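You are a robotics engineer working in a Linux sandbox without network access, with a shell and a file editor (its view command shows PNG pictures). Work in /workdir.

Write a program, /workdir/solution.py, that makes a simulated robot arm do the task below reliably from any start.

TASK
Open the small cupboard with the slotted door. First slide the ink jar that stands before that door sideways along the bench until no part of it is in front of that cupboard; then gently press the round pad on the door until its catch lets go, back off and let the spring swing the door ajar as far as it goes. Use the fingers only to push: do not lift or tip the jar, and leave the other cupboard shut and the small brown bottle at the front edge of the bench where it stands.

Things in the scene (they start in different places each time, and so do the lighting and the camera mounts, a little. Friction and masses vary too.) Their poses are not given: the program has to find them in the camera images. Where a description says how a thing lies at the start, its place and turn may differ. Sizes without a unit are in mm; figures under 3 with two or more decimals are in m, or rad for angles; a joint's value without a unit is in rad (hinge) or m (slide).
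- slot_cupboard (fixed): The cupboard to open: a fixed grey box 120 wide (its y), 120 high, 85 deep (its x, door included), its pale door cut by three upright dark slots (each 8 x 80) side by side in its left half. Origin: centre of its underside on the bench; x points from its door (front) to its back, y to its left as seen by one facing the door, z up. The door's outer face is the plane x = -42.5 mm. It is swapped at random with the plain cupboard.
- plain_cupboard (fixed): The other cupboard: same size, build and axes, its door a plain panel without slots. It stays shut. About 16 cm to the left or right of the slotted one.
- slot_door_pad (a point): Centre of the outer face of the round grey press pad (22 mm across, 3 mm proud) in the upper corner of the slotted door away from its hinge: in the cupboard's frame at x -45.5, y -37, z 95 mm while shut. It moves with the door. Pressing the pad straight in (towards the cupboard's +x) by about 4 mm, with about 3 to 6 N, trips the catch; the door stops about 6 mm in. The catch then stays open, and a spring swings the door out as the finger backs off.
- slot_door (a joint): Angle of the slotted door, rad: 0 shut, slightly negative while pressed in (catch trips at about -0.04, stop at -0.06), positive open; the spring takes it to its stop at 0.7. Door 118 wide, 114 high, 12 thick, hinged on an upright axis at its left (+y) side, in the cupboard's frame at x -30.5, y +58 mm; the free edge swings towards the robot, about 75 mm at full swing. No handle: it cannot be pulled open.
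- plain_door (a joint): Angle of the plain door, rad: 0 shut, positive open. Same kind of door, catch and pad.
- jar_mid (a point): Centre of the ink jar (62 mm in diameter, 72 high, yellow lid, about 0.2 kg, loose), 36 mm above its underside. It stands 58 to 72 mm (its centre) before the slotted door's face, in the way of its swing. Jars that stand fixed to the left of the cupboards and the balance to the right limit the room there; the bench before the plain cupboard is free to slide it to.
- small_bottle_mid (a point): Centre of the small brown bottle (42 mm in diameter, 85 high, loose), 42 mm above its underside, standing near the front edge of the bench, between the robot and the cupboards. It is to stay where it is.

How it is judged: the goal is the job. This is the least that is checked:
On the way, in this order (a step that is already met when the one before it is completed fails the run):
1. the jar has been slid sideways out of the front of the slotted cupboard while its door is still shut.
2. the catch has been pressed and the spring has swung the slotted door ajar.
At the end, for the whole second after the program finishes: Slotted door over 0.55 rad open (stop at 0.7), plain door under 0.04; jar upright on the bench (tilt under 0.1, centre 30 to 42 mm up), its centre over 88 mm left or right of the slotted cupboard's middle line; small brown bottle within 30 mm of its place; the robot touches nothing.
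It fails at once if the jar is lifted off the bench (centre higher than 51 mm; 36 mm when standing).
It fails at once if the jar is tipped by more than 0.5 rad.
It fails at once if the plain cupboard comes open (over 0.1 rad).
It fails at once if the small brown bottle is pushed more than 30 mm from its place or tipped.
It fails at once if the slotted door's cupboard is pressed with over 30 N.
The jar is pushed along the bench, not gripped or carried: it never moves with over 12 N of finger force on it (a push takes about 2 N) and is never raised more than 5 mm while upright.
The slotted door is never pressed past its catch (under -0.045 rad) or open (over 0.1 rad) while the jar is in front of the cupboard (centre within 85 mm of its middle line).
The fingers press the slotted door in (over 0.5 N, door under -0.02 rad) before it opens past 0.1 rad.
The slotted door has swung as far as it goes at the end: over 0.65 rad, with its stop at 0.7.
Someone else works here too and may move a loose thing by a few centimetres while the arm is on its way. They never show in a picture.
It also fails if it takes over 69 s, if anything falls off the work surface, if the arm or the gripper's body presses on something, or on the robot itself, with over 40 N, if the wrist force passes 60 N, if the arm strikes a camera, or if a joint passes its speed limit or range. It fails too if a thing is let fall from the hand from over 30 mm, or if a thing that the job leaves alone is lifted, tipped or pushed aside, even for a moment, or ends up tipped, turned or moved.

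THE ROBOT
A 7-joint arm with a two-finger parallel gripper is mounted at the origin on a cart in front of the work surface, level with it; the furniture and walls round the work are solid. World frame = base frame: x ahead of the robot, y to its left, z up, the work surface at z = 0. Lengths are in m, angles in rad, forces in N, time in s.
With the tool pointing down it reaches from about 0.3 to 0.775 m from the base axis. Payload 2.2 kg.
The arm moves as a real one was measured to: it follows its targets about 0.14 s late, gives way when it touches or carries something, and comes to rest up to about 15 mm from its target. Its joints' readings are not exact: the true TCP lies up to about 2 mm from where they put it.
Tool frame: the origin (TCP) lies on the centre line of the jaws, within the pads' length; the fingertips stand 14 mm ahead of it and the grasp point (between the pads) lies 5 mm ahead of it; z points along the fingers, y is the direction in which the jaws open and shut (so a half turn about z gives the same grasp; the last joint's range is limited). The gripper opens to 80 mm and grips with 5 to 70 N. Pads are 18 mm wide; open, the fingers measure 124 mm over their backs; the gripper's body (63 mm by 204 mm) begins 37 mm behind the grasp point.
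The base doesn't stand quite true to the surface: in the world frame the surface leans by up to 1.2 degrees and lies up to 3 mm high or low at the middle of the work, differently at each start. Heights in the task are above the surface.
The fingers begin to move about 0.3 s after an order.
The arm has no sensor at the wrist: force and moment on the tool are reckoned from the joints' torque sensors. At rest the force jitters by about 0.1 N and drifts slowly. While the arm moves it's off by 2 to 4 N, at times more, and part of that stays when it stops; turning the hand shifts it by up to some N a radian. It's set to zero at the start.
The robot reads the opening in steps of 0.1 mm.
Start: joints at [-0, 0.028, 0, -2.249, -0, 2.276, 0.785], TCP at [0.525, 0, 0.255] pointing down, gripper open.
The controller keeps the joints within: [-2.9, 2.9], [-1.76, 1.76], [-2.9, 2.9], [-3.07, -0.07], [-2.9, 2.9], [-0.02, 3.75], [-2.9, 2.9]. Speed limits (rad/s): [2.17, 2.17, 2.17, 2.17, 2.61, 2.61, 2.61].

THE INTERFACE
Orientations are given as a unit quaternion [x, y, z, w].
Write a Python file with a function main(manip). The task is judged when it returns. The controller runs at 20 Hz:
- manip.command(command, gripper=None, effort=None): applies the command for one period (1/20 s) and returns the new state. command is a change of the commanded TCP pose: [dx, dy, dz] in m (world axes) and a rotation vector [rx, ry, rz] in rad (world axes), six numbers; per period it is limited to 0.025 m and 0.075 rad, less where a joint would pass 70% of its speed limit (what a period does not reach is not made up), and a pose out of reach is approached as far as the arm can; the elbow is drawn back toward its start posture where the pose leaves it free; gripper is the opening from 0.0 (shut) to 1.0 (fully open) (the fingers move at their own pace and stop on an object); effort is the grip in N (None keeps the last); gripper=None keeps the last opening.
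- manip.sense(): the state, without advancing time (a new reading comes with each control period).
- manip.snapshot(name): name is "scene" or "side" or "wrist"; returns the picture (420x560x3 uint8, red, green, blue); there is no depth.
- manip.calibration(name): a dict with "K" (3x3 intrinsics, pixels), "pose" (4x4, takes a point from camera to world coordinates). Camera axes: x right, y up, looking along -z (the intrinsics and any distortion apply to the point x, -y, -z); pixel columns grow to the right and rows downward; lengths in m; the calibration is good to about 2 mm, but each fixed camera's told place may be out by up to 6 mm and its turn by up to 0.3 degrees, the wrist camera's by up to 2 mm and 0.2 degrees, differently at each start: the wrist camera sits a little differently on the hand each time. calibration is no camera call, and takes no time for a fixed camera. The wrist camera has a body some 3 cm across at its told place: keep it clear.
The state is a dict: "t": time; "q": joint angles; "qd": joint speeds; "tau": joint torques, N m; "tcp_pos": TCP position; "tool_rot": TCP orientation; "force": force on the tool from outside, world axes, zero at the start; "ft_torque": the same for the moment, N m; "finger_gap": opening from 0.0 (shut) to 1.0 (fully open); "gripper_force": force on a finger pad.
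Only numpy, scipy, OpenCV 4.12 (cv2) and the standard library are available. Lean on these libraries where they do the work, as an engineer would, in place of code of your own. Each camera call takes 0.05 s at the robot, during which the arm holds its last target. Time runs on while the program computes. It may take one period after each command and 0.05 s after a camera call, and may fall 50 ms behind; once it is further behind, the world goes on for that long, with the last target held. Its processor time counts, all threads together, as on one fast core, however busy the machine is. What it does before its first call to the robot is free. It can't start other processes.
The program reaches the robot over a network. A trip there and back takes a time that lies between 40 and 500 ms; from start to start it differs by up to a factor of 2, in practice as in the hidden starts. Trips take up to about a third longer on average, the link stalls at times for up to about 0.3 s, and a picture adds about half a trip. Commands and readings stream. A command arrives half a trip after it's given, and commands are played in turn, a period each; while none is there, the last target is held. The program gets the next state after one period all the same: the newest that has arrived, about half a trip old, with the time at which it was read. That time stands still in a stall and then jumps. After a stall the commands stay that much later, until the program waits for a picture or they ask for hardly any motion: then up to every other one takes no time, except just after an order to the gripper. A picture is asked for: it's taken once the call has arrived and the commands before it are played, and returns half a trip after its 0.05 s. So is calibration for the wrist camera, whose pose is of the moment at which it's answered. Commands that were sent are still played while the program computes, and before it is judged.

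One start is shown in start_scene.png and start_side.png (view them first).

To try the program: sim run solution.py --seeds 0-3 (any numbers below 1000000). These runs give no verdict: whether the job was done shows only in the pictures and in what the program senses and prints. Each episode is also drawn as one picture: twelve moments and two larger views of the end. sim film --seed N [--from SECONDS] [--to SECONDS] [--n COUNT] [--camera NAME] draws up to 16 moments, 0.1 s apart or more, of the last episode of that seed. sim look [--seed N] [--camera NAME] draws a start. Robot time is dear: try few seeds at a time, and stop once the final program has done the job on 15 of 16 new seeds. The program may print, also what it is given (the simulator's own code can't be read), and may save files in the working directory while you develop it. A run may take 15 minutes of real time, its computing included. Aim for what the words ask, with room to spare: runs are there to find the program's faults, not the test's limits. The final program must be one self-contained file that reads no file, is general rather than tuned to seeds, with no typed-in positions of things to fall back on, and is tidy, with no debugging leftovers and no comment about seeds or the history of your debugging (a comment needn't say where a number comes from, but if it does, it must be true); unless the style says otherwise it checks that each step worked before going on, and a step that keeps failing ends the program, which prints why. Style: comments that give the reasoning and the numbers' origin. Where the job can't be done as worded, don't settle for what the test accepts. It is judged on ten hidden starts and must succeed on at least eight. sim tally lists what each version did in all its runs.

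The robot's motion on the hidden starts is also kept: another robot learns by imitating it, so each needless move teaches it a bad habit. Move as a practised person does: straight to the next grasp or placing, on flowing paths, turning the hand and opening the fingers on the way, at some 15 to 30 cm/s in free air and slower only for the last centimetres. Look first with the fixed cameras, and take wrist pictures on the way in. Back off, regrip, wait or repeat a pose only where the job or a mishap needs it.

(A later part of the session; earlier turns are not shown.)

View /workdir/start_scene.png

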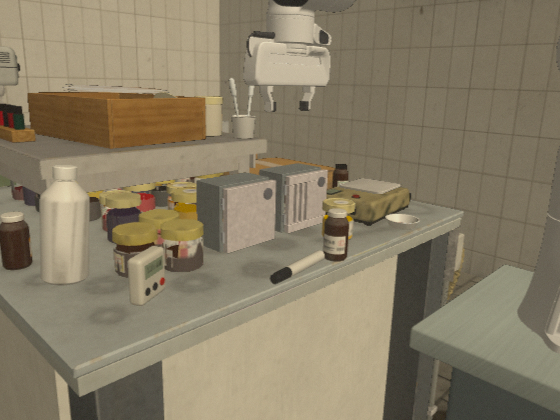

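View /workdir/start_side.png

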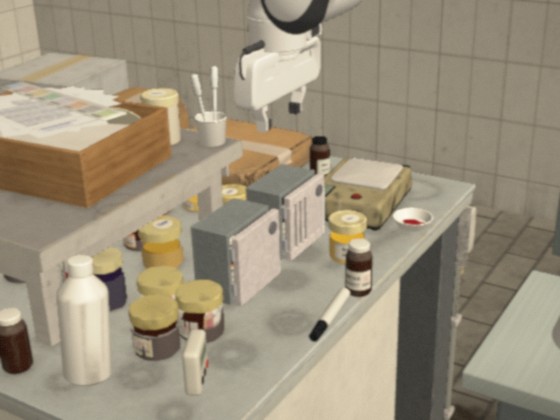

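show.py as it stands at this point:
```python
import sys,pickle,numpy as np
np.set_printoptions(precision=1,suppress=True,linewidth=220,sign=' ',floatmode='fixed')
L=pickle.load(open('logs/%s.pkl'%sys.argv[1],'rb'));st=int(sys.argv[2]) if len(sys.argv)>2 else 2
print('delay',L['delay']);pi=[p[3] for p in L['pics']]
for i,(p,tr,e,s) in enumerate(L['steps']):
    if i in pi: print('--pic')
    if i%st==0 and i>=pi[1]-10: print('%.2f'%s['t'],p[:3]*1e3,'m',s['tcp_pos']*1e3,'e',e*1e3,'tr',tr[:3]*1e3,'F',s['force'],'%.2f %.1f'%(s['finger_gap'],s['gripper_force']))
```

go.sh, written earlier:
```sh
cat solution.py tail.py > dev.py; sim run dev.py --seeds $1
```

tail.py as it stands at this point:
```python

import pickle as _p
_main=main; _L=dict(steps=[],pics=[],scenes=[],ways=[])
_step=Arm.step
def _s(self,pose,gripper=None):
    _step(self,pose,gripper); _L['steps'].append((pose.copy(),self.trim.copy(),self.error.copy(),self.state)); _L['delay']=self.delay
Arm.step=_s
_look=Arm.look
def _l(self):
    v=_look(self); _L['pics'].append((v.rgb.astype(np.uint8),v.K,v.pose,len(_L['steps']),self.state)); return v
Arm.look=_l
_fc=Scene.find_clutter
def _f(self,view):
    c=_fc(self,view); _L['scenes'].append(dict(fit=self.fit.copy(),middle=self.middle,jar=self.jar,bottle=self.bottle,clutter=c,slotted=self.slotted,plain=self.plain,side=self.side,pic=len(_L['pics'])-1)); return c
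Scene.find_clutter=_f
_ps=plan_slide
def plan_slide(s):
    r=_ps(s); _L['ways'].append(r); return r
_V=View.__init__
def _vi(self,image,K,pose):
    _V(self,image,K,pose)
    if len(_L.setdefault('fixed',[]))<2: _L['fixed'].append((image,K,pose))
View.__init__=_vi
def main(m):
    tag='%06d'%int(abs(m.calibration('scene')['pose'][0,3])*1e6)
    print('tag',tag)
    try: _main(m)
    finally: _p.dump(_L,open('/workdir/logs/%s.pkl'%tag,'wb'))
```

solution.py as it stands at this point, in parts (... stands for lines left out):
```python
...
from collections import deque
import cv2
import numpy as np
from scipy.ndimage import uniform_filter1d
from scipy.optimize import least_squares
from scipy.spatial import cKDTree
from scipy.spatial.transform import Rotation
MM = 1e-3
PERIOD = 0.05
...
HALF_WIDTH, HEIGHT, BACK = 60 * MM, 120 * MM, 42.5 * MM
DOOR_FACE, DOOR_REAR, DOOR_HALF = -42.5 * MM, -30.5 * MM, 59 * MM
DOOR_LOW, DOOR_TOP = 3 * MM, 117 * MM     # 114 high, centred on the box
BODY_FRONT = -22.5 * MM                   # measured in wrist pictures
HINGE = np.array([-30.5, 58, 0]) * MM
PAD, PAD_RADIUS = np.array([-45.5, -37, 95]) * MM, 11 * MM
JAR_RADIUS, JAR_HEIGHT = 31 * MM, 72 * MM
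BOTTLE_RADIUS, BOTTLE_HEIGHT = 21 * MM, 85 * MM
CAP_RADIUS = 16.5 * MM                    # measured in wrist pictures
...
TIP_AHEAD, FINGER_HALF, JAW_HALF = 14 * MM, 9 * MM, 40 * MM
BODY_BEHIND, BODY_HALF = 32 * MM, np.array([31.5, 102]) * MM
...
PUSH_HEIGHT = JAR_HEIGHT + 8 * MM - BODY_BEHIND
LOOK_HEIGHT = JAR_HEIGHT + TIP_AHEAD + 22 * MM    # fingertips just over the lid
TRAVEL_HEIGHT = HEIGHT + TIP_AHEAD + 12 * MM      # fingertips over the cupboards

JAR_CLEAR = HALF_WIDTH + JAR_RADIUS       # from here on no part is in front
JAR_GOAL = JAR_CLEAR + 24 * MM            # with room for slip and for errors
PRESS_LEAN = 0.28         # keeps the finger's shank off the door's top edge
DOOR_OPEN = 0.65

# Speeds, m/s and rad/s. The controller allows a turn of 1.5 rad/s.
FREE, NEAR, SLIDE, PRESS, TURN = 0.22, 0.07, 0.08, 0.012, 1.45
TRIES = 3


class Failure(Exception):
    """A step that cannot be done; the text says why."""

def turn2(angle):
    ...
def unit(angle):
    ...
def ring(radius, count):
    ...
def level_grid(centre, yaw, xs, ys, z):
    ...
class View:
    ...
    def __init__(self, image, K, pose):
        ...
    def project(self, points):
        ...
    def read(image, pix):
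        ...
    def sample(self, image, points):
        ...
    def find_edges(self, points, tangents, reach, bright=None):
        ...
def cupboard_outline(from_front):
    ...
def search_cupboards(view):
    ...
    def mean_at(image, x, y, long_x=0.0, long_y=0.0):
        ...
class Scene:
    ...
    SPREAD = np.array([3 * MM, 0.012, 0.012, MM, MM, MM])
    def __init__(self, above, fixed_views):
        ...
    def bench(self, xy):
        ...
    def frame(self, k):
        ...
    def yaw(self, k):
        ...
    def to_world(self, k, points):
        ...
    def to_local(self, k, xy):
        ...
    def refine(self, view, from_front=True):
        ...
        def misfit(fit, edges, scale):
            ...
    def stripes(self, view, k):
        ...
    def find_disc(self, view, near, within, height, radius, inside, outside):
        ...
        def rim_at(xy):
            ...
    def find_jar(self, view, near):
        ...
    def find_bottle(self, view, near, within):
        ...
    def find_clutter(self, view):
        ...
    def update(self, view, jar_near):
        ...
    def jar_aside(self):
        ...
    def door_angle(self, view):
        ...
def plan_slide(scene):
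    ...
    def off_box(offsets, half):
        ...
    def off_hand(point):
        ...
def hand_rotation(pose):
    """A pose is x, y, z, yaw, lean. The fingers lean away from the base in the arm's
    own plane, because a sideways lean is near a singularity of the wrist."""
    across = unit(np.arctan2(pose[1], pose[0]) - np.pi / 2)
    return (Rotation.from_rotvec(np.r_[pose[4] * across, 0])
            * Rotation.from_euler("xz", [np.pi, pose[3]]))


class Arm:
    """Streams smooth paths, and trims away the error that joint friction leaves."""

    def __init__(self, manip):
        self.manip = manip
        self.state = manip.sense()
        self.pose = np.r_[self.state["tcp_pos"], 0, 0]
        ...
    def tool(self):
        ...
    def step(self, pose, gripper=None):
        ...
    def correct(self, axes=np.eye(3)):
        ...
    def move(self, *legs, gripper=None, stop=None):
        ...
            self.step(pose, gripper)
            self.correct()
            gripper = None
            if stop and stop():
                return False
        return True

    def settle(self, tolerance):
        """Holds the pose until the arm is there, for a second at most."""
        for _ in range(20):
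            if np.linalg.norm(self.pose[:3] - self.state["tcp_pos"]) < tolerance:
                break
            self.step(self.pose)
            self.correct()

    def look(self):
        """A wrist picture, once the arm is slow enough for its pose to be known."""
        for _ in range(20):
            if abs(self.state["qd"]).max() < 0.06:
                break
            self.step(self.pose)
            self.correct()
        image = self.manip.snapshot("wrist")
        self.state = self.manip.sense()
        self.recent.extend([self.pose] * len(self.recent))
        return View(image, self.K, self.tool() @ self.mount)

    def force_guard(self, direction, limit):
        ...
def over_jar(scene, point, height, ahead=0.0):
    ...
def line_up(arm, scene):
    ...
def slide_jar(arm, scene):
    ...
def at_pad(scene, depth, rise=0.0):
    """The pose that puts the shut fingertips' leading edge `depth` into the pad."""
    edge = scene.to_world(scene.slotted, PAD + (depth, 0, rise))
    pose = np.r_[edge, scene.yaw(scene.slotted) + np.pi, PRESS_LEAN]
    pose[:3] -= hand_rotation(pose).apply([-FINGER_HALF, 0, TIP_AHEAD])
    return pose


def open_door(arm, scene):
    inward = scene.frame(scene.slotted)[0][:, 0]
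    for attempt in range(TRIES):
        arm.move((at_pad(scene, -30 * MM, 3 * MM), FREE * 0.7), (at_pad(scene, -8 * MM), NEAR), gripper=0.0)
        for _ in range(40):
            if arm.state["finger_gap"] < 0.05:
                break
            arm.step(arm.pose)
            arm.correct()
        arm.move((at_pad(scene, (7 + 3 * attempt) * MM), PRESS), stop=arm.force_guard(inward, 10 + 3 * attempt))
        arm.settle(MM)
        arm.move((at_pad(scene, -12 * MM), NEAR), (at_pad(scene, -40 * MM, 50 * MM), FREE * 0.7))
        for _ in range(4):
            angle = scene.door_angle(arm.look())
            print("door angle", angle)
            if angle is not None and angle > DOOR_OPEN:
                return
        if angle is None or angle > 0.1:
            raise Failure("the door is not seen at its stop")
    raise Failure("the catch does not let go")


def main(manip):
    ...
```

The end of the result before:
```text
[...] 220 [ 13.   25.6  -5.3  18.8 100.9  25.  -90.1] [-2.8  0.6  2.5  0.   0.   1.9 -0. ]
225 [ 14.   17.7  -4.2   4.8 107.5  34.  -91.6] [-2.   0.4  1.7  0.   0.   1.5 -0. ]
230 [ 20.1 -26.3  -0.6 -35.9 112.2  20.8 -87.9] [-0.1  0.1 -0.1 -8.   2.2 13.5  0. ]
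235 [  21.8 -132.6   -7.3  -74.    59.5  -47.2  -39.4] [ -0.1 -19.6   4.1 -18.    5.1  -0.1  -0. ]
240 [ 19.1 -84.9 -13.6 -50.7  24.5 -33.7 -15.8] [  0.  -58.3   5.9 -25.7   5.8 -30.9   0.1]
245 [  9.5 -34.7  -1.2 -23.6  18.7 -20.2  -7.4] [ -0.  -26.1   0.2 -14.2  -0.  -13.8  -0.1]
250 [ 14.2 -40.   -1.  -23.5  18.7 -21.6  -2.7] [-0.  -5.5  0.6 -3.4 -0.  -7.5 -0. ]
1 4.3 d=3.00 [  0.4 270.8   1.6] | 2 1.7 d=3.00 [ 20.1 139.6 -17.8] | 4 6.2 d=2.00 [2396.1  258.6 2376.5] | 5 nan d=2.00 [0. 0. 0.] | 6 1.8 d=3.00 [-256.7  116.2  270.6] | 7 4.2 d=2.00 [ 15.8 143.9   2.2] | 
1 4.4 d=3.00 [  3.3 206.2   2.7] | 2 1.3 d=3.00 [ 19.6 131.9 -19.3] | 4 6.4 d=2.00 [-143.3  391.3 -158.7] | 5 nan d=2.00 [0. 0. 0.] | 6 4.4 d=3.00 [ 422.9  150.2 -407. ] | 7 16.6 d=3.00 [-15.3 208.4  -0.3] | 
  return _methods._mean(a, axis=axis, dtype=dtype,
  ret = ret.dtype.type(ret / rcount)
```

```bash
cd /workdir; python3 - <<'E'
s=open('solution.py').read()
a=s.index('class Arm:');b=s.index('    def settle(')
s=s[:a]+'''def jacobian(q, tcp):
    """Tool motion per joint motion, from the link table of the Franka arm, which
    agrees with this arm's readings."""
    links = ((0, 0.333, 0), (0, 0, -1), (0, 0.316, 1), (0.0825, 0, 1),
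             (-0.0825, 0.384, -1), (0, 0, 1), (0.088, 0, 1))      # a, d, quarter twists
    turn, place, columns = np.eye(3), np.zeros(3), []
    for (a, d, twist), angle in zip(links, q):
        place = place + a * turn[:, 0]
        turn = turn @ Rotation.from_euler("XZ", [twist * np.pi / 2, angle]).as_matrix()
        place = place + d * turn[:, 2]
        columns.append(np.r_[np.cross(turn[:, 2], tcp - place), turn[:, 2]])
    return np.transpose(columns)


class Arm:
    """Streams smooth paths and keeps the hand on them in spite of joint friction."""

    # Joints 2, 4 and 6 were logged to trail their targets by 15 to 18 mrad, whichever
    # way they turn; uncorrected, each reversal bends the path by 5 to 10 mm. The
    # targets lead by a little less than that, and a slow trim takes out the rest.
    STICK = np.array([0, 15, 0, 14, 0, 13, 0]) * 1e-3

    def __init__(self, manip):
        self.manip = manip
        self.state = manip.sense()
        self.pose = np.r_[self.state["tcp_pos"], 0, 0]
        self.sent = self.pose[:3], hand_rotation(self.pose)
        self.trim, self.sense_of_turn = np.zeros(6), np.zeros(7)
        # The arm's own 0.14 s and one trip, timed on the call for the camera's pose.
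        calibration = manip.calibration("wrist")
        before, self.state = self.state["t"], manip.sense()
        self.delay = round((0.15 + np.clip(self.state["t"] - before, 0.05, 0.5)) / PERIOD)
        self.recent = deque([self.pose] * (self.delay + 4), self.delay + 4)
        self.K, self.mount = calibration["K"], np.linalg.inv(self.tool()) @ calibration["pose"]

    def tool(self):
        pose = np.eye(4)
        pose[:3, :3] = Rotation.from_quat(self.state["tool_rot"]).as_matrix()
        pose[:3, 3] = self.state["tcp_pos"]
        return pose

    def path_error(self):
        """The reading is compared with the nearest point of the path of about one delay
        ago, so that a late network does not pass for an error."""
        past = np.array(self.recent)[:7]
        past = np.linspace(past[:-1], past[1:], 6).reshape(-1, 5)
        place, turn = self.state["tcp_pos"], Rotation.from_quat(self.state["tool_rot"])
        x_axis = turn.apply([1, 0, 0])
        yaw_off = np.sin((past[:, 3] - np.arctan2(x_axis[1], x_axis[0])) / 2)
        near = past[(((past[:, :3] - place) ** 2).sum(1) + (0.1 * yaw_off) ** 2).argmin()]
        return np.r_[near[:3] - place, (hand_rotation(near) * turn.inv()).as_rotvec()]

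    def step(self, pose, gripper=None, give=np.zeros(3)):
        """One period. Along the unit vector `give` the arm is left to give way."""
        error, limit = self.path_error(), np.repeat([15 * MM, 0.04], 3)
        error[:3] -= give * (give @ error[:3])
        gain = 0.45 / self.delay                                  # slow enough for the delay
        self.trim = np.clip(self.trim + gain * np.clip(error, -limit / 2, limit / 2), -limit, limit)

        turn = hand_rotation(pose)
        rates = jacobian(self.state["q"], self.state["tcp_pos"])
        joint_step = np.linalg.pinv(rates, 0.02) @ np.r_[
            pose[:3] - self.pose[:3], (turn * hand_rotation(self.pose).inv()).as_rotvec()]
        # The lead changes sides over 3 mrad of travel and at least three periods.
        self.sense_of_turn = np.clip(self.sense_of_turn + np.clip(joint_step / 1.5e-3, -0.7, 0.7), -1, 1)
        lead = self.trim + rates @ (self.STICK * self.sense_of_turn)

        place, turn = pose[:3] + lead[:3], Rotation.from_rotvec(lead[3:]) * turn
        change = np.r_[place - self.sent[0], (turn * self.sent[1].inv()).as_rotvec()]
        # What passes the controller's limits for a period is sent in the next one.
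        change /= max(1, np.linalg.norm(change[:3]) / 0.025, np.linalg.norm(change[3:]) / 0.075)
        self.sent = self.sent[0] + change[:3], Rotation.from_rotvec(change[3:]) * self.sent[1]
        self.state = self.manip.command(change, gripper=gripper)
        self.pose = pose
        self.recent.append(pose)

    def move(self, *legs, gripper=None, stop=None, give=np.zeros(3)):
        """Runs through legs of (pose, speed) with rounded corners. Ends early and
        returns False once `stop()` holds."""
        poses, times = [self.pose], [0.0]
        for pose, speed in legs:
            change = pose - poses[-1]
            times.append(times[-1] + max(np.linalg.norm(change[:3]) / speed,
                                         np.linalg.norm(change[3:]) / TURN, 1e-3))
            poses.append(pose)
        ticks = np.arange(-2, times[-1] / PERIOD + 3) * PERIOD
        path = np.stack([np.interp(ticks, times, column) for column in np.transpose(poses)], 1)
        for pose in uniform_filter1d(path, 5, axis=0, mode="nearest")[1:]:
            self.step(pose, gripper, give)
            gripper = None
            if stop and stop():
                return False
        return True

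    def hold_until(self, ready, seconds):
        for _ in range(round(seconds / PERIOD)):
            if ready():
                return True
            self.step(self.pose)
        return False

'''+s[s.index('    def look(self)'):]
s=s.replace('''        for _ in range(20):
            if abs(self.state["qd"]).max() < 0.06:
                break
            self.step(self.pose)
            self.correct()
''','''        self.hold_until(lambda: abs(self.state["qd"]).max() < 0.12, 1.0)
''')
a=s.index('def open_door');b=s.index('def main')
s=s[:a]+'''def press_pad(arm, scene, travel):
    """Creeps on until the fingers have gone `travel` beyond where they felt the pad,
    or the door is hard against its stop."""
    inward = scene.frame(scene.slotted)[0][:, 0]
    too_hard = arm.force_guard(inward, 10)
    touch = 4 * MM          # until it is felt: the deepest that the pictures leave likely

    def pressed():
        nonlocal touch
        depth = (arm.state["tcp_pos"] - at_pad(scene, 0)[:3]) @ inward
        if arm.state["gripper_force"] > TOUCH and depth > -4 * MM:
            touch = min(touch, depth)
        return depth > touch + travel or too_hard()

    # The arm yields about 1.5 mm a newton, so its target has to go well past the door's stop.
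    arm.move((at_pad(scene, 22 * MM), PRESS), stop=pressed, give=inward)


def open_door(arm, scene):
    for attempt in range(TRIES):
        arm.move((at_pad(scene, -25 * MM), FREE * 0.8), (at_pad(scene, -7 * MM), NEAR), gripper=0.0)
        # The fingers finish shutting during the last millimetres.
        if not arm.hold_until(lambda: arm.state["finger_gap"] < 0.3, 2.0):
            raise Failure("the fingers do not shut")
        # The catch trips at 4 mm and the door stops at 6 mm.
        press_pad(arm, scene, (4.8 + attempt) * MM)
        # Back until the door is out past its shut place, then up out of its swing.
        arm.move((at_pad(scene, -10 * MM), NEAR), (at_pad(scene, -40 * MM, 48 * MM), FREE * 0.7))
        for _ in range(5):
            angle = scene.door_angle(arm.look())
            if angle is not None and angle > DOOR_OPEN:
                print(f"door open by {angle:.2f} rad")
                return
            arm.hold_until(lambda: False, 0.2)
        if angle is None or angle > 0.1:
            raise Failure("the door is not seen at its stop")
    raise Failure("the catch does not let go")


'''+s[b:]
s=s.replace("0.22, 0.07, 0.08, 0.012, 1.45","0.22, 0.07, 0.08, 0.016, 1.45").replace("TRIES = 3","TOUCH = 0.3               # N; the pad's reading was zero in free air and 1.2 N in a press\nTRIES = 3")
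open('solution.py','w').write(s)
t=open('tail.py').read()
t=t.replace("def _s(self,pose,gripper=None):\n    _step(self,pose,gripper);","def _s(self,pose,*a):\n    _step(self,pose,*a);").replace("self.error.copy()","self.path_error()")
t=t.replace("; return c","; print('  scene t=%.1f jar'%_L['pics'][-1][4]['t'],(self.jar*1e3).round(1),'bottle',(self.bottle*1e3).round(1),'z',(self.fit[6:]*1e3).round(1)); return c")
open('tail.py','w').write(t)
E
mkdir -p old; mv logs/* old/; bash go.sh 1-4; python3 show.py 090415 2
```

```text
seed 1: ran (13.47 s, 0.43 s of it while the program computed)
  peaks (forces smoothed over 0.04 s; joint_speed as a share of its limit): {'wrist_N': 5.12, 'joint_speed': 0.59}
  printed:
    tag 090415
      scene t=0.5 jar [464.2 -32.5] bottle [366.3  10.6] z [-3.   4.3 -0.1  0.  -0.1  0.3]
      scene t=3.6 jar [467.3 -34.2] bottle [366.3  10.6] z [-2.   5.1 -5.7  0.7  0.6  0.5]
    jar at [ 0.4673 -0.0342], 11 mm aside; least gap 36 mm
      scene t=7.9 jar [452.1  66.2] bottle [366.3  10.6] z [-2.   5.6 -5.5  0.6  0.5  0.4]
    jar slid to [0.4521 0.0662], 112 mm aside
    door open by 0.72 rad
    done: the jar is aside and the slotted door stands open
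seed 2: ran (13.33 s, 0.43 s of it while the program computed)
  peaks (forces smoothed over 0.04 s; joint_speed as a share of its limit): {'wrist_N': 6.01, 'joint_speed': 0.51}
  printed:
    tag 116681
      scene t=0.5 jar [437.4 141.6] bottle [365.8  15.1] z [-3.1  5.9 -3.3  0.  -0.1  0.3]
      scene t=3.5 jar [439.4 141.3] bottle [365.8  15.1] z [-1.8  3.5 -9.2 -0.4  0.6  0.5]
    jar at [0.4394 0.1413], -4 mm aside; least gap 16 mm
      scene t=7.8 jar [430.6  30.1] bottle [366.1  17.3] z [-2.6 13.3 -6.8  0.1  0.   0.3]
    jar slid to [0.4306 0.0301], 109 mm aside
    door open by 0.70 rad
    done: the jar is aside and the slotted door stands open
seed 3: ran (13.95 s, 0.38 s of it while the program computed)
  peaks (forces smoothed over 0.04 s; joint_speed as a share of its limit): {'wrist_N': 5.85, 'joint_speed': 0.59}
  printed:
    tag 111514
      scene t=0.6 jar [462.  -52.5] bottle [367.2  34.1] z [-3.2  1.6 -1.9  0.  -0.1  0.3]
      scene t=3.7 jar [459.  -52.4] bottle [367.2  34.1] z [ 0.3  5.6 -8.1  0.2  0.9  0.3]
    jar at [ 0.459  -0.0524], -7 mm aside; least gap 39 mm
      scene t=8.2 jar [458.9  62.6] bottle [360.7  39.7] z [ 0.1  5.9 -8.6  0.2  1.   0.4]
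    jar slid to [0.4589 0.0626], 108 mm aside
    door open by 0.78 rad
    done: the jar is aside and the slotted door stands open
seed 4: ran (14.1 s, 0.41 s of it while the program computed)
  peaks (forces smoothed over 0.04 s; joint_speed as a share of its limit): {'wrist_N': 6.23, 'joint_speed': 0.59}
  printed:
    tag 096763
      scene t=0.6 jar [479.3 -42.7] bottle [362.3  32.8] z [-1.3 -0.9 -0.3 -0.  -0.1  0.1]
      scene t=3.7 jar [479.1 -42. ] bottle [362.3  32.8] z [-1.4 -2.3  0.2 -0.1  0.1  0.2]
    jar at [ 0.4791 -0.042 ], 0 mm aside; least gap 23 mm
      scene t=8.4 jar [481.5  70.4] bottle [362.3  32.8] z [-1.5  1.5  0.3  0.1 -0.1  0.1]
    jar slid to [0.4815 0.0704], 113 mm aside
    door open by 0.72 rad
    done: the jar is aside and the slotted door stands open
seed 1 drawn, picture: /workdir/pics/film_26_1.png
seed 2 drawn, picture: /workdir/pics/film_26_2.png
seed 3 drawn, picture: /workdir/pics/film_26_3.png
seed 4 drawn, picture: /workdir/pics/film_26_4.png
4 run
delay 4
--pic
3.06 [464.2 -32.5 108.0] m [463.0 -31.6 138.6] e [  2.0  -0.5  -0.6  -2.8   4.3 -25.3] tr [ 5.8 -0.3  7.8] F [-5.7 12.0  1.7] 1.00 0.0
3.15 [464.2 -32.5 104.7] m [461.7 -31.8 128.2] e [  2.5  -0.6  -1.0  -4.4   5.6 -30.0] tr [ 6.3 -0.4  7.6] F [-5.9 12.1 -0.2] 1.00 0.0
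3.26 [464.2 -32.5 104.7] m [460.7 -31.6 114.5] e [  3.5  -0.8   0.0  -7.1   3.1 -22.6] tr [ 6.9 -0.6  7.4] F [-6.1 10.4 -1.0] 1.00 0.0
3.36 [464.2 -32.5 104.7] m [459.2 -31.4 104.5] e [ 5.0 -1.0  0.4 -8.0 -2.0 14.5] tr [ 7.7 -0.8  7.4] F [-8.1 11.2 -0.6] 1.00 0.0
3.46 [464.2 -32.5 104.7] m [458.2 -31.2  99.6] e [ 6.0 -1.3  5.1 -7.5 -5.7  0.6] tr [ 8.9 -1.0  7.8] F [-7.8 10.6  0.5] 1.00 0.0
--pic
3.87 [464.8 -32.8 102.7] m [461.3 -31.4 101.0] e [ 3.0 -1.1  3.1 -4.5 -0.3 -9.2] tr [ 9.8 -1.3  8.7] F [-7.3 12.2 -2.1] 1.00 0.0
3.97 [466.1 -33.5  98.1] m [462.9 -31.6 101.9] e [ 1.9 -1.2  0.8 -4.1  2.8 -9.4] tr [10.5 -1.5  9.3] F [-8.2 11.7 -1.9] 1.00 0.0
4.07 [467.1 -34.1  91.3] m [468.9 -32.1 105.6] e [-4.6 -0.5 -1.4 -3.0 14.9 -9.7] tr [10.6 -1.8  9.4] F [-7.6 12.1 -1.4] 1.00 0.0
4.17 [467.3 -34.2  84.3] m [474.8 -32.5 108.4] e [-10.4  -0.1  -4.4  -2.1  25.2 -10.1] tr [ 9.3 -1.9  8.9] F [-7.3 11.0 -0.0] 1.00 0.0
4.27 [467.3 -34.2  77.3] m [477.4 -32.6 106.5] e [-12.0  -0.5  -5.8  -2.0  28.4 -10.8] tr [ 7.6 -1.9  7.8] F [-7.5 10.5  0.1] 1.00 0.0
4.37 [467.3 -34.2  70.3] m [477.0 -32.9 100.0] e [-10.4  -1.0  -5.3  -2.2  25.9 -11.4] tr [ 5.9 -2.0  6.5] F [-8.8 11.1 -1.0] 1.00 0.0
4.47 [467.3 -34.2  63.3] m [475.2 -33.5  91.0] e [ -7.9  -0.7  -3.2  -2.5  20.7 -11.4] tr [ 4.2 -2.2  5.4] F [-8.1  9.3 -0.6] 1.00 0.0
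4.57 [467.3 -34.2  56.3] m [473.1 -34.3  81.4] e [ -5.8   0.2  -0.6  -2.8  15.2 -10.9] tr [ 2.6 -2.4  4.9] F [-6.7 10.8 -1.0] 1.00 0.0
4.67 [467.3 -34.2  49.9] m [471.3 -35.3  72.3] e [ -4.0   1.1   0.2  -3.1   9.7 -10.0] tr [ 1.4 -2.3  4.8] F [-7.8 11.0 -0.1] 1.00 0.0
4.76 [467.3 -34.2  46.0] m [469.8 -36.0  64.7] e [-2.6  1.9  0.0 -3.2  5.4 -9.2] tr [ 0.6 -2.0  4.8] F [-7.5 10.9  0.9] 1.00 0.0
4.87 [467.3 -34.2  45.0] m [468.6 -36.5  57.1] e [-1.3  2.3 -0.0 -3.1  1.3 -8.8] tr [ 0.1 -1.5  4.9] F [-6.5  9.7  1.2] 1.00 0.0
4.97 [467.2 -33.1  45.0] m [467.9 -36.4  51.9] e [-0.6  2.2 -0.2 -2.8 -1.8 -9.2] tr [-0.1 -1.0  4.9] F [-6.9  8.8 -0.4] 1.00 0.0
5.07 [467.0 -30.7  45.0] m [467.5 -35.9  49.1] e [-0.2  1.7 -1.5 -2.2 -4.1 -9.1] tr [-0.3 -0.5  4.8] F [-7.0  9.7  0.2] 1.00 0.0
5.16 [466.7 -27.2  45.0] m [467.2 -34.8  48.3] e [ 0.1  0.6 -3.2 -1.6 -5.7 -7.9] tr [-0.3 -0.2  4.4] F [-6.9 10.5  1.6] 1.00 0.0
5.26 [466.4 -23.1  45.0] m [467.0 -32.3  48.2] e [ 0.1 -0.0 -3.2 -1.0 -6.3 -6.1] tr [-0.3 -0.1  3.6] F [-6.7 11.3  1.0] 1.00 0.0
5.37 [465.9 -17.3  45.0] m [466.5 -28.2  47.8] e [ 0.3 -0.0 -2.8 -0.3 -7.4 -4.3] tr [-0.2 -0.1  2.9] F [-7.6 10.8  1.2] 1.00 0.0
5.46 [465.3  -9.7  45.1] m [467.5 -24.2  48.1] e [-1.0 -0.3 -3.1  0.5 -3.9 -2.8] tr [-0.2 -0.1  2.3] F [-7.6  9.4  1.2] 1.00 0.0
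5.57 [464.6  -1.7  45.1] m [468.2 -18.5  48.2] e [-2.2  0.0 -3.2  1.4 -1.1 -1.1] tr [-0.5 -0.2  1.6] F [-6.8  9.7  0.3] 1.00 0.2
5.67 [ 464.0    6.3   45.1] m [468.1 -12.0  48.1] e [-2.7 -0.1 -3.0  1.9  0.7  0.3] tr [-1.0 -0.2  0.9] F [-8.1  9.2  0.5] 1.00 0.3
5.77 [ 463.3   14.2   45.2] m [467.6  -4.1  47.7] e [-2.8  0.0 -2.6  2.0  2.0  0.8] tr [-1.6 -0.2  0.2] F [-7.2  8.6  1.4] 1.00 0.3
5.87 [ 462.7   22.2   45.2] m [ 466.6    4.2   47.1] e [-2.5 -0.3 -2.0  1.9  2.2  0.9] tr [-2.2 -0.2 -0.3] F [-8.0  9.0  0.0] 1.00 0.3
5.97 [ 462.0   30.2   45.3] m [ 465.3   12.5   46.5] e [-1.9  0.2 -1.3  1.8  1.9  0.7] tr [-2.8 -0.3 -0.8] F [-8.8 10.3  0.7] 1.00 0.3
6.07 [ 461.3   38.2   45.3] m [ 464.1   20.5   46.0] e [-1.3  0.1 -0.8  1.7  1.6  0.4] tr [-3.2 -0.3 -1.0] F [-6.0 10.0  0.6] 1.00 0.3
6.16 [ 460.7   46.1   45.3] m [ 462.9   27.6   45.6] e [-0.7  0.2 -0.4  1.6  0.9  0.2] tr [-3.4 -0.2 -1.2] F [-8.4 10.1 -0.4] 1.00 0.3
6.27 [ 460.0   54.1   45.4] m [ 461.7   36.0   45.3] e [-0.2 -0.2  0.0  1.7  0.2  0.0] tr [-3.5 -0.3 -1.2] F [-9.0 10.4  0.1] 1.00 0.3
6.36 [ 459.4   62.1   45.4] m [ 460.8   43.0   45.1] e [ 0.1 -0.1  0.2  1.7 -0.2 -0.0] tr [-3.5 -0.3 -1.2] F [-8.5 10.0  0.0] 1.00 0.3
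6.47 [ 458.7   70.0   45.4] m [ 459.9   51.5   45.1] e [ 0.3  0.2  0.2  1.7 -0.3 -0.1] tr [-3.5 -0.3 -1.2] F [-6.7  9.7 -0.4] 1.00 0.3
6.57 [ 458.2   75.8   45.5] m [ 459.0   59.2   45.1] e [ 0.6  0.4  0.2  1.7 -0.2 -0.3] tr [-3.4 -0.2 -1.1] F [-5.6 10.9 -0.1] 1.00 0.3
6.67 [ 458.0   78.4   45.5] m [ 458.0   66.8   45.1] e [ 1.0  0.1  0.3  1.7 -0.2 -0.7] tr [-3.3 -0.2 -1.1] F [-6.7 10.9  1.5] 1.00 0.2
6.77 [ 458.1   77.9   45.6] m [ 457.0   73.1   45.1] e [ 1.5  0.2  0.3  1.7 -0.2 -1.7] tr [-3.0 -0.2 -1.0] F [-7.1  9.7  1.0] 1.00 0.2
6.87 [ 458.3   74.7   46.9] m [ 456.4   76.8   45.1] e [ 1.8  0.0  0.3  1.7 -0.2 -2.9] tr [-2.7 -0.1 -0.9] F [-6.4 11.7  0.2] 1.00 0.2
6.97 [ 458.6   71.1   53.4] m [ 456.3   77.3   45.1] e [ 1.8  0.2  0.3  1.8 -0.3 -3.3] tr [-2.3 -0.1 -0.9] F [-5.7 11.4  0.0] 1.00 0.0
7.07 [ 458.8   69.6   65.7] m [ 455.3   76.2   44.6] e [ 2.9  0.6  1.2  3.5 -5.3 -1.7] tr [-1.8 -0.1 -0.7] F [-6.0  9.8 -0.2] 1.00 0.0
7.17 [ 458.8   69.6   81.1] m [ 454.9   74.1   45.5] e [  3.4   0.9   1.2   5.7 -10.0   1.7] tr [-1.1  0.1 -0.4] F [-7.4 10.4 -1.6] 1.00 0.0
7.26 [ 458.8   69.6   95.2] m [ 455.5   72.7   50.7] e [  3.0  -0.1  -0.5   7.3 -13.4   4.6] tr [-0.3  0.3 -0.3] F [-7.8 10.1 -1.5] 1.00 0.0
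7.37 [ 458.8   69.6  103.4] m [ 457.9   71.9   63.8] e [  0.8  -2.2   0.5   8.7 -13.9   6.6] tr [ 0.2  0.1 -0.3] F [-6.9  9.3  0.5] 1.00 0.0
7.47 [ 458.8   69.6  105.4] m [ 460.9   71.9   79.8] e [-2.2 -2.4 -0.2  9.6 -9.9  7.0] tr [ 0.3 -0.4 -0.3] F [-8.3 10.7 -0.9] 1.00 0.0
7.57 [ 458.8   69.6  105.4] m [ 462.8   71.9   93.9] e [-4.0 -2.4 -0.0  9.6 -2.9  7.3] tr [-0.4 -0.9 -0.3] F [-6.9 10.9  1.2] 1.00 0.0
7.67 [ 458.8   69.6  105.4] m [ 462.3   71.6  101.9] e [-3.5 -2.0  0.1  9.1  3.7  7.7] tr [-1.3 -1.5 -0.3] F [-5.5 10.0  0.4] 1.00 0.0
--pic
8.07 [ 459.2   67.9  105.4] m [ 455.2   68.6  100.9] e [ 3.6  1.0  4.6 10.5 -4.6  4.4] tr [-1.4 -1.7  0.1] F [-5.8  9.4  1.0] 1.00 0.0
8.17 [ 461.6   59.4  105.3] m [ 455.2   68.5  100.9] e [ 3.5  1.0  4.5 10.5 -4.5  3.7] tr [-0.6 -1.4  1.2] F [-5.6  9.7  1.1] 1.00 0.0
8.27 [ 465.9   44.2  105.0] m [ 457.6   67.4  101.8] e [ 1.6  0.5  3.6  8.3  2.9  1.1] tr [ 0.1 -1.2  2.2] F [-8.6 10.6 -0.1] 1.00 0.0
8.37 [ 470.7   27.2  104.7] m [ 463.3   62.2  103.9] e [-2.2 -0.7  1.4  2.4 15.8 -1.6] tr [ 0.3 -1.2  2.8] F [-8.4 10.5  1.1] 1.00 0.0
8.47 [ 475.5   10.3  104.5] m [ 469.3   49.7  105.7] e [-4.3 -2.1 -0.6 -2.0 19.1 -2.8] tr [-0.4 -1.5  3.0] F [-8.5 11.6  1.0] 0.94 0.0
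8.57 [480.2  -6.6 104.2] m [ 473.0   31.3  106.3] e [-3.3 -0.7 -1.5 -3.1 12.8 -2.2] tr [-1.4 -1.9  2.8] F [-7.1 10.0  0.1] 0.83 0.0
8.67 [485.0 -23.6 103.9] m [ 473.1   11.1  104.4] e [ 1.9  0.9  0.1 -2.1 -4.5 -0.6] tr [-1.8 -2.1  2.5] F [-8.0  9.5 -0.1] 0.70 0.0
8.77 [489.8 -40.5 103.6] m [473.4  -7.7 101.6] e [  6.8   1.1   2.6  -2.3 -18.0   0.7] tr [-1.1 -1.7  2.7] F [-7.0 12.1 -1.0] 0.58 0.0
8.87 [494.5 -57.5 103.4] m [476.1 -24.6  99.8] e [  8.4   2.7   4.2  -2.6 -18.7   1.4] tr [ 0.5 -1.3  3.4] F [-9.2 10.8  0.2] 0.45 0.0
8.97 [499.7 -71.0 103.1] m [480.5 -40.8  99.2] e [  8.8   1.9   4.5  -3.1 -18.0   1.5] tr [ 2.2 -0.7  4.4] F [-8.6 11.0 -2.5] 0.33 0.0
9.07 [505.8 -77.6 103.0] m [485.9 -56.9 100.3] e [ 7.7  2.9  3.1 -1.2 -8.3  1.9] tr [ 3.9 -0.3  5.3] F [-7.9  9.6 -1.4] 0.21 0.0
9.17 [512.4 -78.0 103.1] m [495.2 -71.0 104.7] e [ 3.5  2.3 -1.5  0.3  2.9  2.9] tr [ 5.4  0.3  5.8] F [-8.2  9.4 -1.2] 0.08 0.0
9.27 [516.9 -77.7 103.1] m [504.4 -79.2 108.4] e [ 1.4  1.6 -5.3 -0.6  5.0  4.6] tr [ 6.0  0.7  5.2] F [-9.1 10.8 -3.2] 0.01 0.0
9.37 [518.5 -77.6 103.1] m [511.9 -80.8 109.4] e [-0.1  2.8 -6.4  0.5 10.1  4.8] tr [ 6.2  1.2  3.9] F [-8.6 10.4 -1.1] 0.01 0.0
9.47 [519.0 -77.5 103.1] m [517.2 -79.4 108.2] e [-0.1  1.7 -5.1 -0.1  9.8  0.9] tr [ 6.2  1.8  2.5] F [-7.3  9.8 -1.9] 0.01 0.0
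9.57 [520.1 -77.4 103.1] m [520.3 -78.0 105.8] e [-0.9  0.5 -2.7 -1.0  8.1 -2.1] tr [ 6.2  2.1  1.5] F [-7.7 10.6 -1.0] 0.01 0.0
9.67 [521.7 -77.3 103.1] m [521.7 -77.3 103.4] e [-0.8 -0.0 -0.3 -1.7  5.6 -3.5] tr [ 6.2  2.2  1.1] F [-7.5 10.8 -0.6] 0.01 0.0
9.77 [523.3 -77.2 103.1] m [522.6 -77.3 101.6] e [-0.1  0.1  1.6 -1.9  3.1 -3.7] tr [ 6.2  2.2  1.1] F [-9.0 11.1  0.1] 0.01 0.0
9.86 [524.9 -77.0 103.1] m [523.7 -77.4 100.8] e [-0.0  0.3  2.4 -2.1  1.4 -3.7] tr [ 6.2  2.2  1.5] F [-9.5 10.4 -1.0] 0.01 0.0
9.97 [526.5 -76.9 103.1] m [525.3 -77.6 100.8] e [-0.1  0.6  2.4 -2.2  0.2 -3.8] tr [ 6.1  2.3  2.1] F [-9.8 10.0 -2.1] 0.01 0.0
10.07 [528.1 -76.8 103.2] m [526.5 -77.6 100.9] e [-0.1  0.7  2.2 -2.6 -2.0 -4.1] tr [ 6.1  2.4  2.6] F [-10.3   9.8  -1.6] 0.01 0.6
10.17 [529.7 -76.7 103.2] m [526.8 -77.6 100.9] e [ 0.0  0.7  2.2 -3.2 -4.9 -4.2] tr [ 6.1  2.6  3.1] F [-11.0   9.3  -0.5] 0.01 1.1
10.27 [531.3 -76.5 103.2] m [527.0 -77.6 101.0] e [-0.0  0.7  2.2 -3.6 -7.0 -4.2] tr [ 6.1  2.7  3.6] F [-11.0   8.9  -1.4] 0.01 1.3
10.36 [532.9 -76.4 103.2] m [527.4 -77.6 101.1] e [-0.1  0.7  2.1 -3.9 -8.5 -4.4] tr [ 6.1  2.9  4.1] F [-11.0   8.7  -1.8] 0.01 1.3
10.47 [534.5 -76.3 103.2] m [528.2 -77.6 101.1] e [ 0.7  0.8  2.0 -3.8 -9.0 -4.6] tr [ 6.1  3.0  4.5] F [-10.6   8.9  -1.6] 0.01 1.4
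10.57 [536.1 -76.1 103.2] m [529.3 -77.6 101.1] e [ 1.2  1.0  2.0 -3.6 -8.3 -4.9] tr [ 6.1  3.2  5.0] F [-10.9   9.1  -2.1] 0.01 1.4
10.66 [537.7 -76.0 103.2] m [530.6 -77.6 101.1] e [ 1.5  1.1  2.1 -3.1 -7.3 -5.1] tr [ 6.0  3.4  5.5] F [-10.3   8.7  -2.6] 0.01 1.4
10.76 [537.8 -76.0 103.2] m [532.0 -77.7 101.1] e [ 1.7  1.3  2.1 -2.5 -6.1 -4.7] tr [ 6.2  3.7  5.9] F [-10.3   7.9  -3.1] 0.01 1.4
10.87 [534.3 -76.3 103.2] m [533.0 -77.6 101.1] e [ 2.2  1.4  2.1 -1.9 -5.5 -3.3] tr [ 6.6  4.0  6.4] F [-11.0   8.9  -2.0] 0.01 2.3
10.97 [528.0 -76.8 103.2] m [533.1 -77.6 101.1] e [ 0.1  1.3  2.1 -1.6 -5.4 -1.7] tr [ 7.0  4.3  6.9] F [-11.7   9.1  -2.6] 0.01 2.4
11.07 [521.0 -77.4 103.7] m [533.0 -77.6 101.1] e [ 0.1  1.2  2.1 -0.7 -3.6 -0.4] tr [ 7.0  4.6  7.3] F [-10.0   9.5  -3.4] 0.01 1.9
11.17 [513.5 -78.0 108.7] m [532.3 -77.6 101.1] e [-0.3  1.1  2.1  0.8  2.4  0.6] tr [ 7.0  4.8  7.8] F [-8.2  9.2 -3.0] 0.01 0.8
11.26 [505.6 -78.7 118.9] m [530.7 -77.2 102.0] e [ 0.1  0.6  1.2  1.9  9.0  0.8] tr [ 6.9  5.1  8.2] F [-8.2  8.9 -3.3] 0.01 0.6
11.37 [497.4 -79.4 131.9] m [525.6 -76.4 104.8] e [-1.1 -0.7 -1.7  1.0  8.7  0.8] tr [ 6.9  5.1  8.4] F [-7.0 10.3 -2.7] 0.01 0.4
11.47 [490.1 -80.0 143.4] m [518.9 -76.0 111.2] e [-3.1 -1.8 -4.5 -0.7  6.5  1.6] tr [ 6.6  4.9  7.8] F [-7.7  9.9 -2.7] 0.01 0.4
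11.57 [486.1 -80.4 149.7] m [512.1 -76.1 122.5] e [-5.7 -2.5 -4.7 -1.8  4.4  1.4] tr [ 5.7  4.5  6.8] F [-7.5 11.0 -3.2] 0.01 0.3
11.67 [485.4 -80.5 150.9] m [505.7 -76.9 136.4] e [-7.5 -2.4 -5.8 -1.9  5.9  0.9] tr [ 4.2  3.9  5.8] F [-8.5  8.9 -2.0] 0.01 0.0
11.77 [485.4 -80.5 150.9] m [499.6 -77.4 148.0] e [-8.8 -2.6 -5.6 -2.3  8.6  1.1] tr [ 2.5  3.3  4.5] F [-8.1 11.4 -2.7] 0.01 0.0
11.86 [485.4 -80.5 150.9] m [494.5 -77.3 153.5] e [-7.7 -3.0 -4.8 -2.8 10.2  1.5] tr [ 0.9  2.7  3.3] F [-8.4  8.7 -0.9] 0.01 0.0
11.97 [485.4 -80.5 150.9] m [489.5 -76.9 153.7] e [-4.1 -3.6 -2.8 -3.3  7.2  1.4] tr [-0.7  2.0  2.3] F [-7.5  9.5 -1.1] 0.01 0.0
```

```bash
cd /workdir; cat > idn3.py <<'E'
exec(open('idn.py').read().split('for f in')[0])
def fk(q):
    _,o,R=jac(q,np.zeros(3));return o+.2056*R[:,2],Rotation.from_matrix(R)*Rotation.from_euler('z',-np.pi/4)
def cmds(f):
    L=pickle.load(open(f,'rb'));out=[];z=np.zeros(7);prev=None;ps=L['steps'][0][3]
    for p,tr,e,s in L['steps']:
        lead=tr.copy()
        if f.startswith('logs'):
            J=jacobian(ps['q'],ps['tcp_pos'])
            if prev is not None: z=np.clip(z+np.clip(np.linalg.pinv(J,.02)@np.r_[p[:3]-prev[:3],(hand_rotation(p)*hand_rotation(prev).inv()).as_rotvec()]/1.5e-3,-.7,.7),-1,1)
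            lead+=J@(np.array([0,15,0,14,0,13,0])*1e-3*z)
        prev=p;ps=s
        out.append((p[:3]+lead[:3],Rotation.from_rotvec(lead[3:])*hand_rotation(p),s))
    return out,[p[3] for p in L['pics']]
if __name__=='__main__':
  R_=[]
  for f in sorted(glob.glob('logs/*'))+sorted(glob.glob('old/*')):
    S,pi=cmds(f);C=[]
    print(f,[(float(abs(p[4]['qd']).max().round(3)),round(p[4]['t']-pickle.load(open(f,'rb'))['steps'][max(p[3]-1,0)][3]['t'],2)) for p in pickle.load(open(f,'rb'))['pics']])
    for p,Rr,s in S:
        q=s['q'].copy()
        for _ in range(4):
            tcp,Rt=fk(q);J=jac(q,tcp)[0];q=q+np.linalg.pinv(J,.03)@np.r_[p-tcp,(Rr*Rt.inv()).as_rotvec()]
        C.append(q)
    R_.append((f,np.array(C),np.array([x[2]['q'] for x in S]),np.array([x[2]['qd'] for x in S]),np.array([x[2]['t'] for x in S]),pi))
  pickle.dump(R_,open('id.pkl','wb'))
  im=np.full((1500,2000,3),255,np.uint8)
  for a,k in enumerate((0,4)):
    f,C,Q,V,T,pi=R_[k]
    for b,j in enumerate((1,3,5)):
        y0=125+250*(3*a+b);x=np.arange(len(C))*7.5
        D=np.interp(np.arange(len(C))-2,np.arange(len(C)),C[:,j])-Q[:,j]
        for g in(-40,-20,0,20,40): cv2.line(im,(0,y0-2*g),(2000,y0-2*g),(200,200,200) if g else (0,0,0))
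        for v,c in((D*2e3,(255,0,0)),(V[:,j]*400,(0,0,255)),((D-.1*V[:,j])*2e3,(0,160,0))): cv2.polylines(im,[np.c_[x,y0-v].astype(np.int32)],False,c,1,cv2.LINE_AA)
  cv2.imwrite('m.png',im)
E
python3 idn3.py
```

View /workdir/m.png

```text
logs/090415.pkl [(0.001, -0.23), (0.029, 0.19), (0.041, 0.17), (0.033, 0.18)]
logs/096763.pkl [(0.0, -0.27), (0.016, 0.18), (0.032, 0.36), (0.032, 0.19)]
logs/111514.pkl [(0.001, -0.23), (0.027, 0.2), (0.029, 0.24), (0.026, 0.25)]
logs/116681.pkl [(0.001, -0.25), (0.053, 0.15), (0.032, 0.17), (0.027, 0.22)]
old/090415.pkl [(0.001, -0.25), (0.033, 0.18), (0.015, 0.18), (0.026, 0.17)]
old/116681.pkl [(0.001, -0.35), (0.032, 0.16), (0.024, 0.15), (0.01, 0.25)]
```

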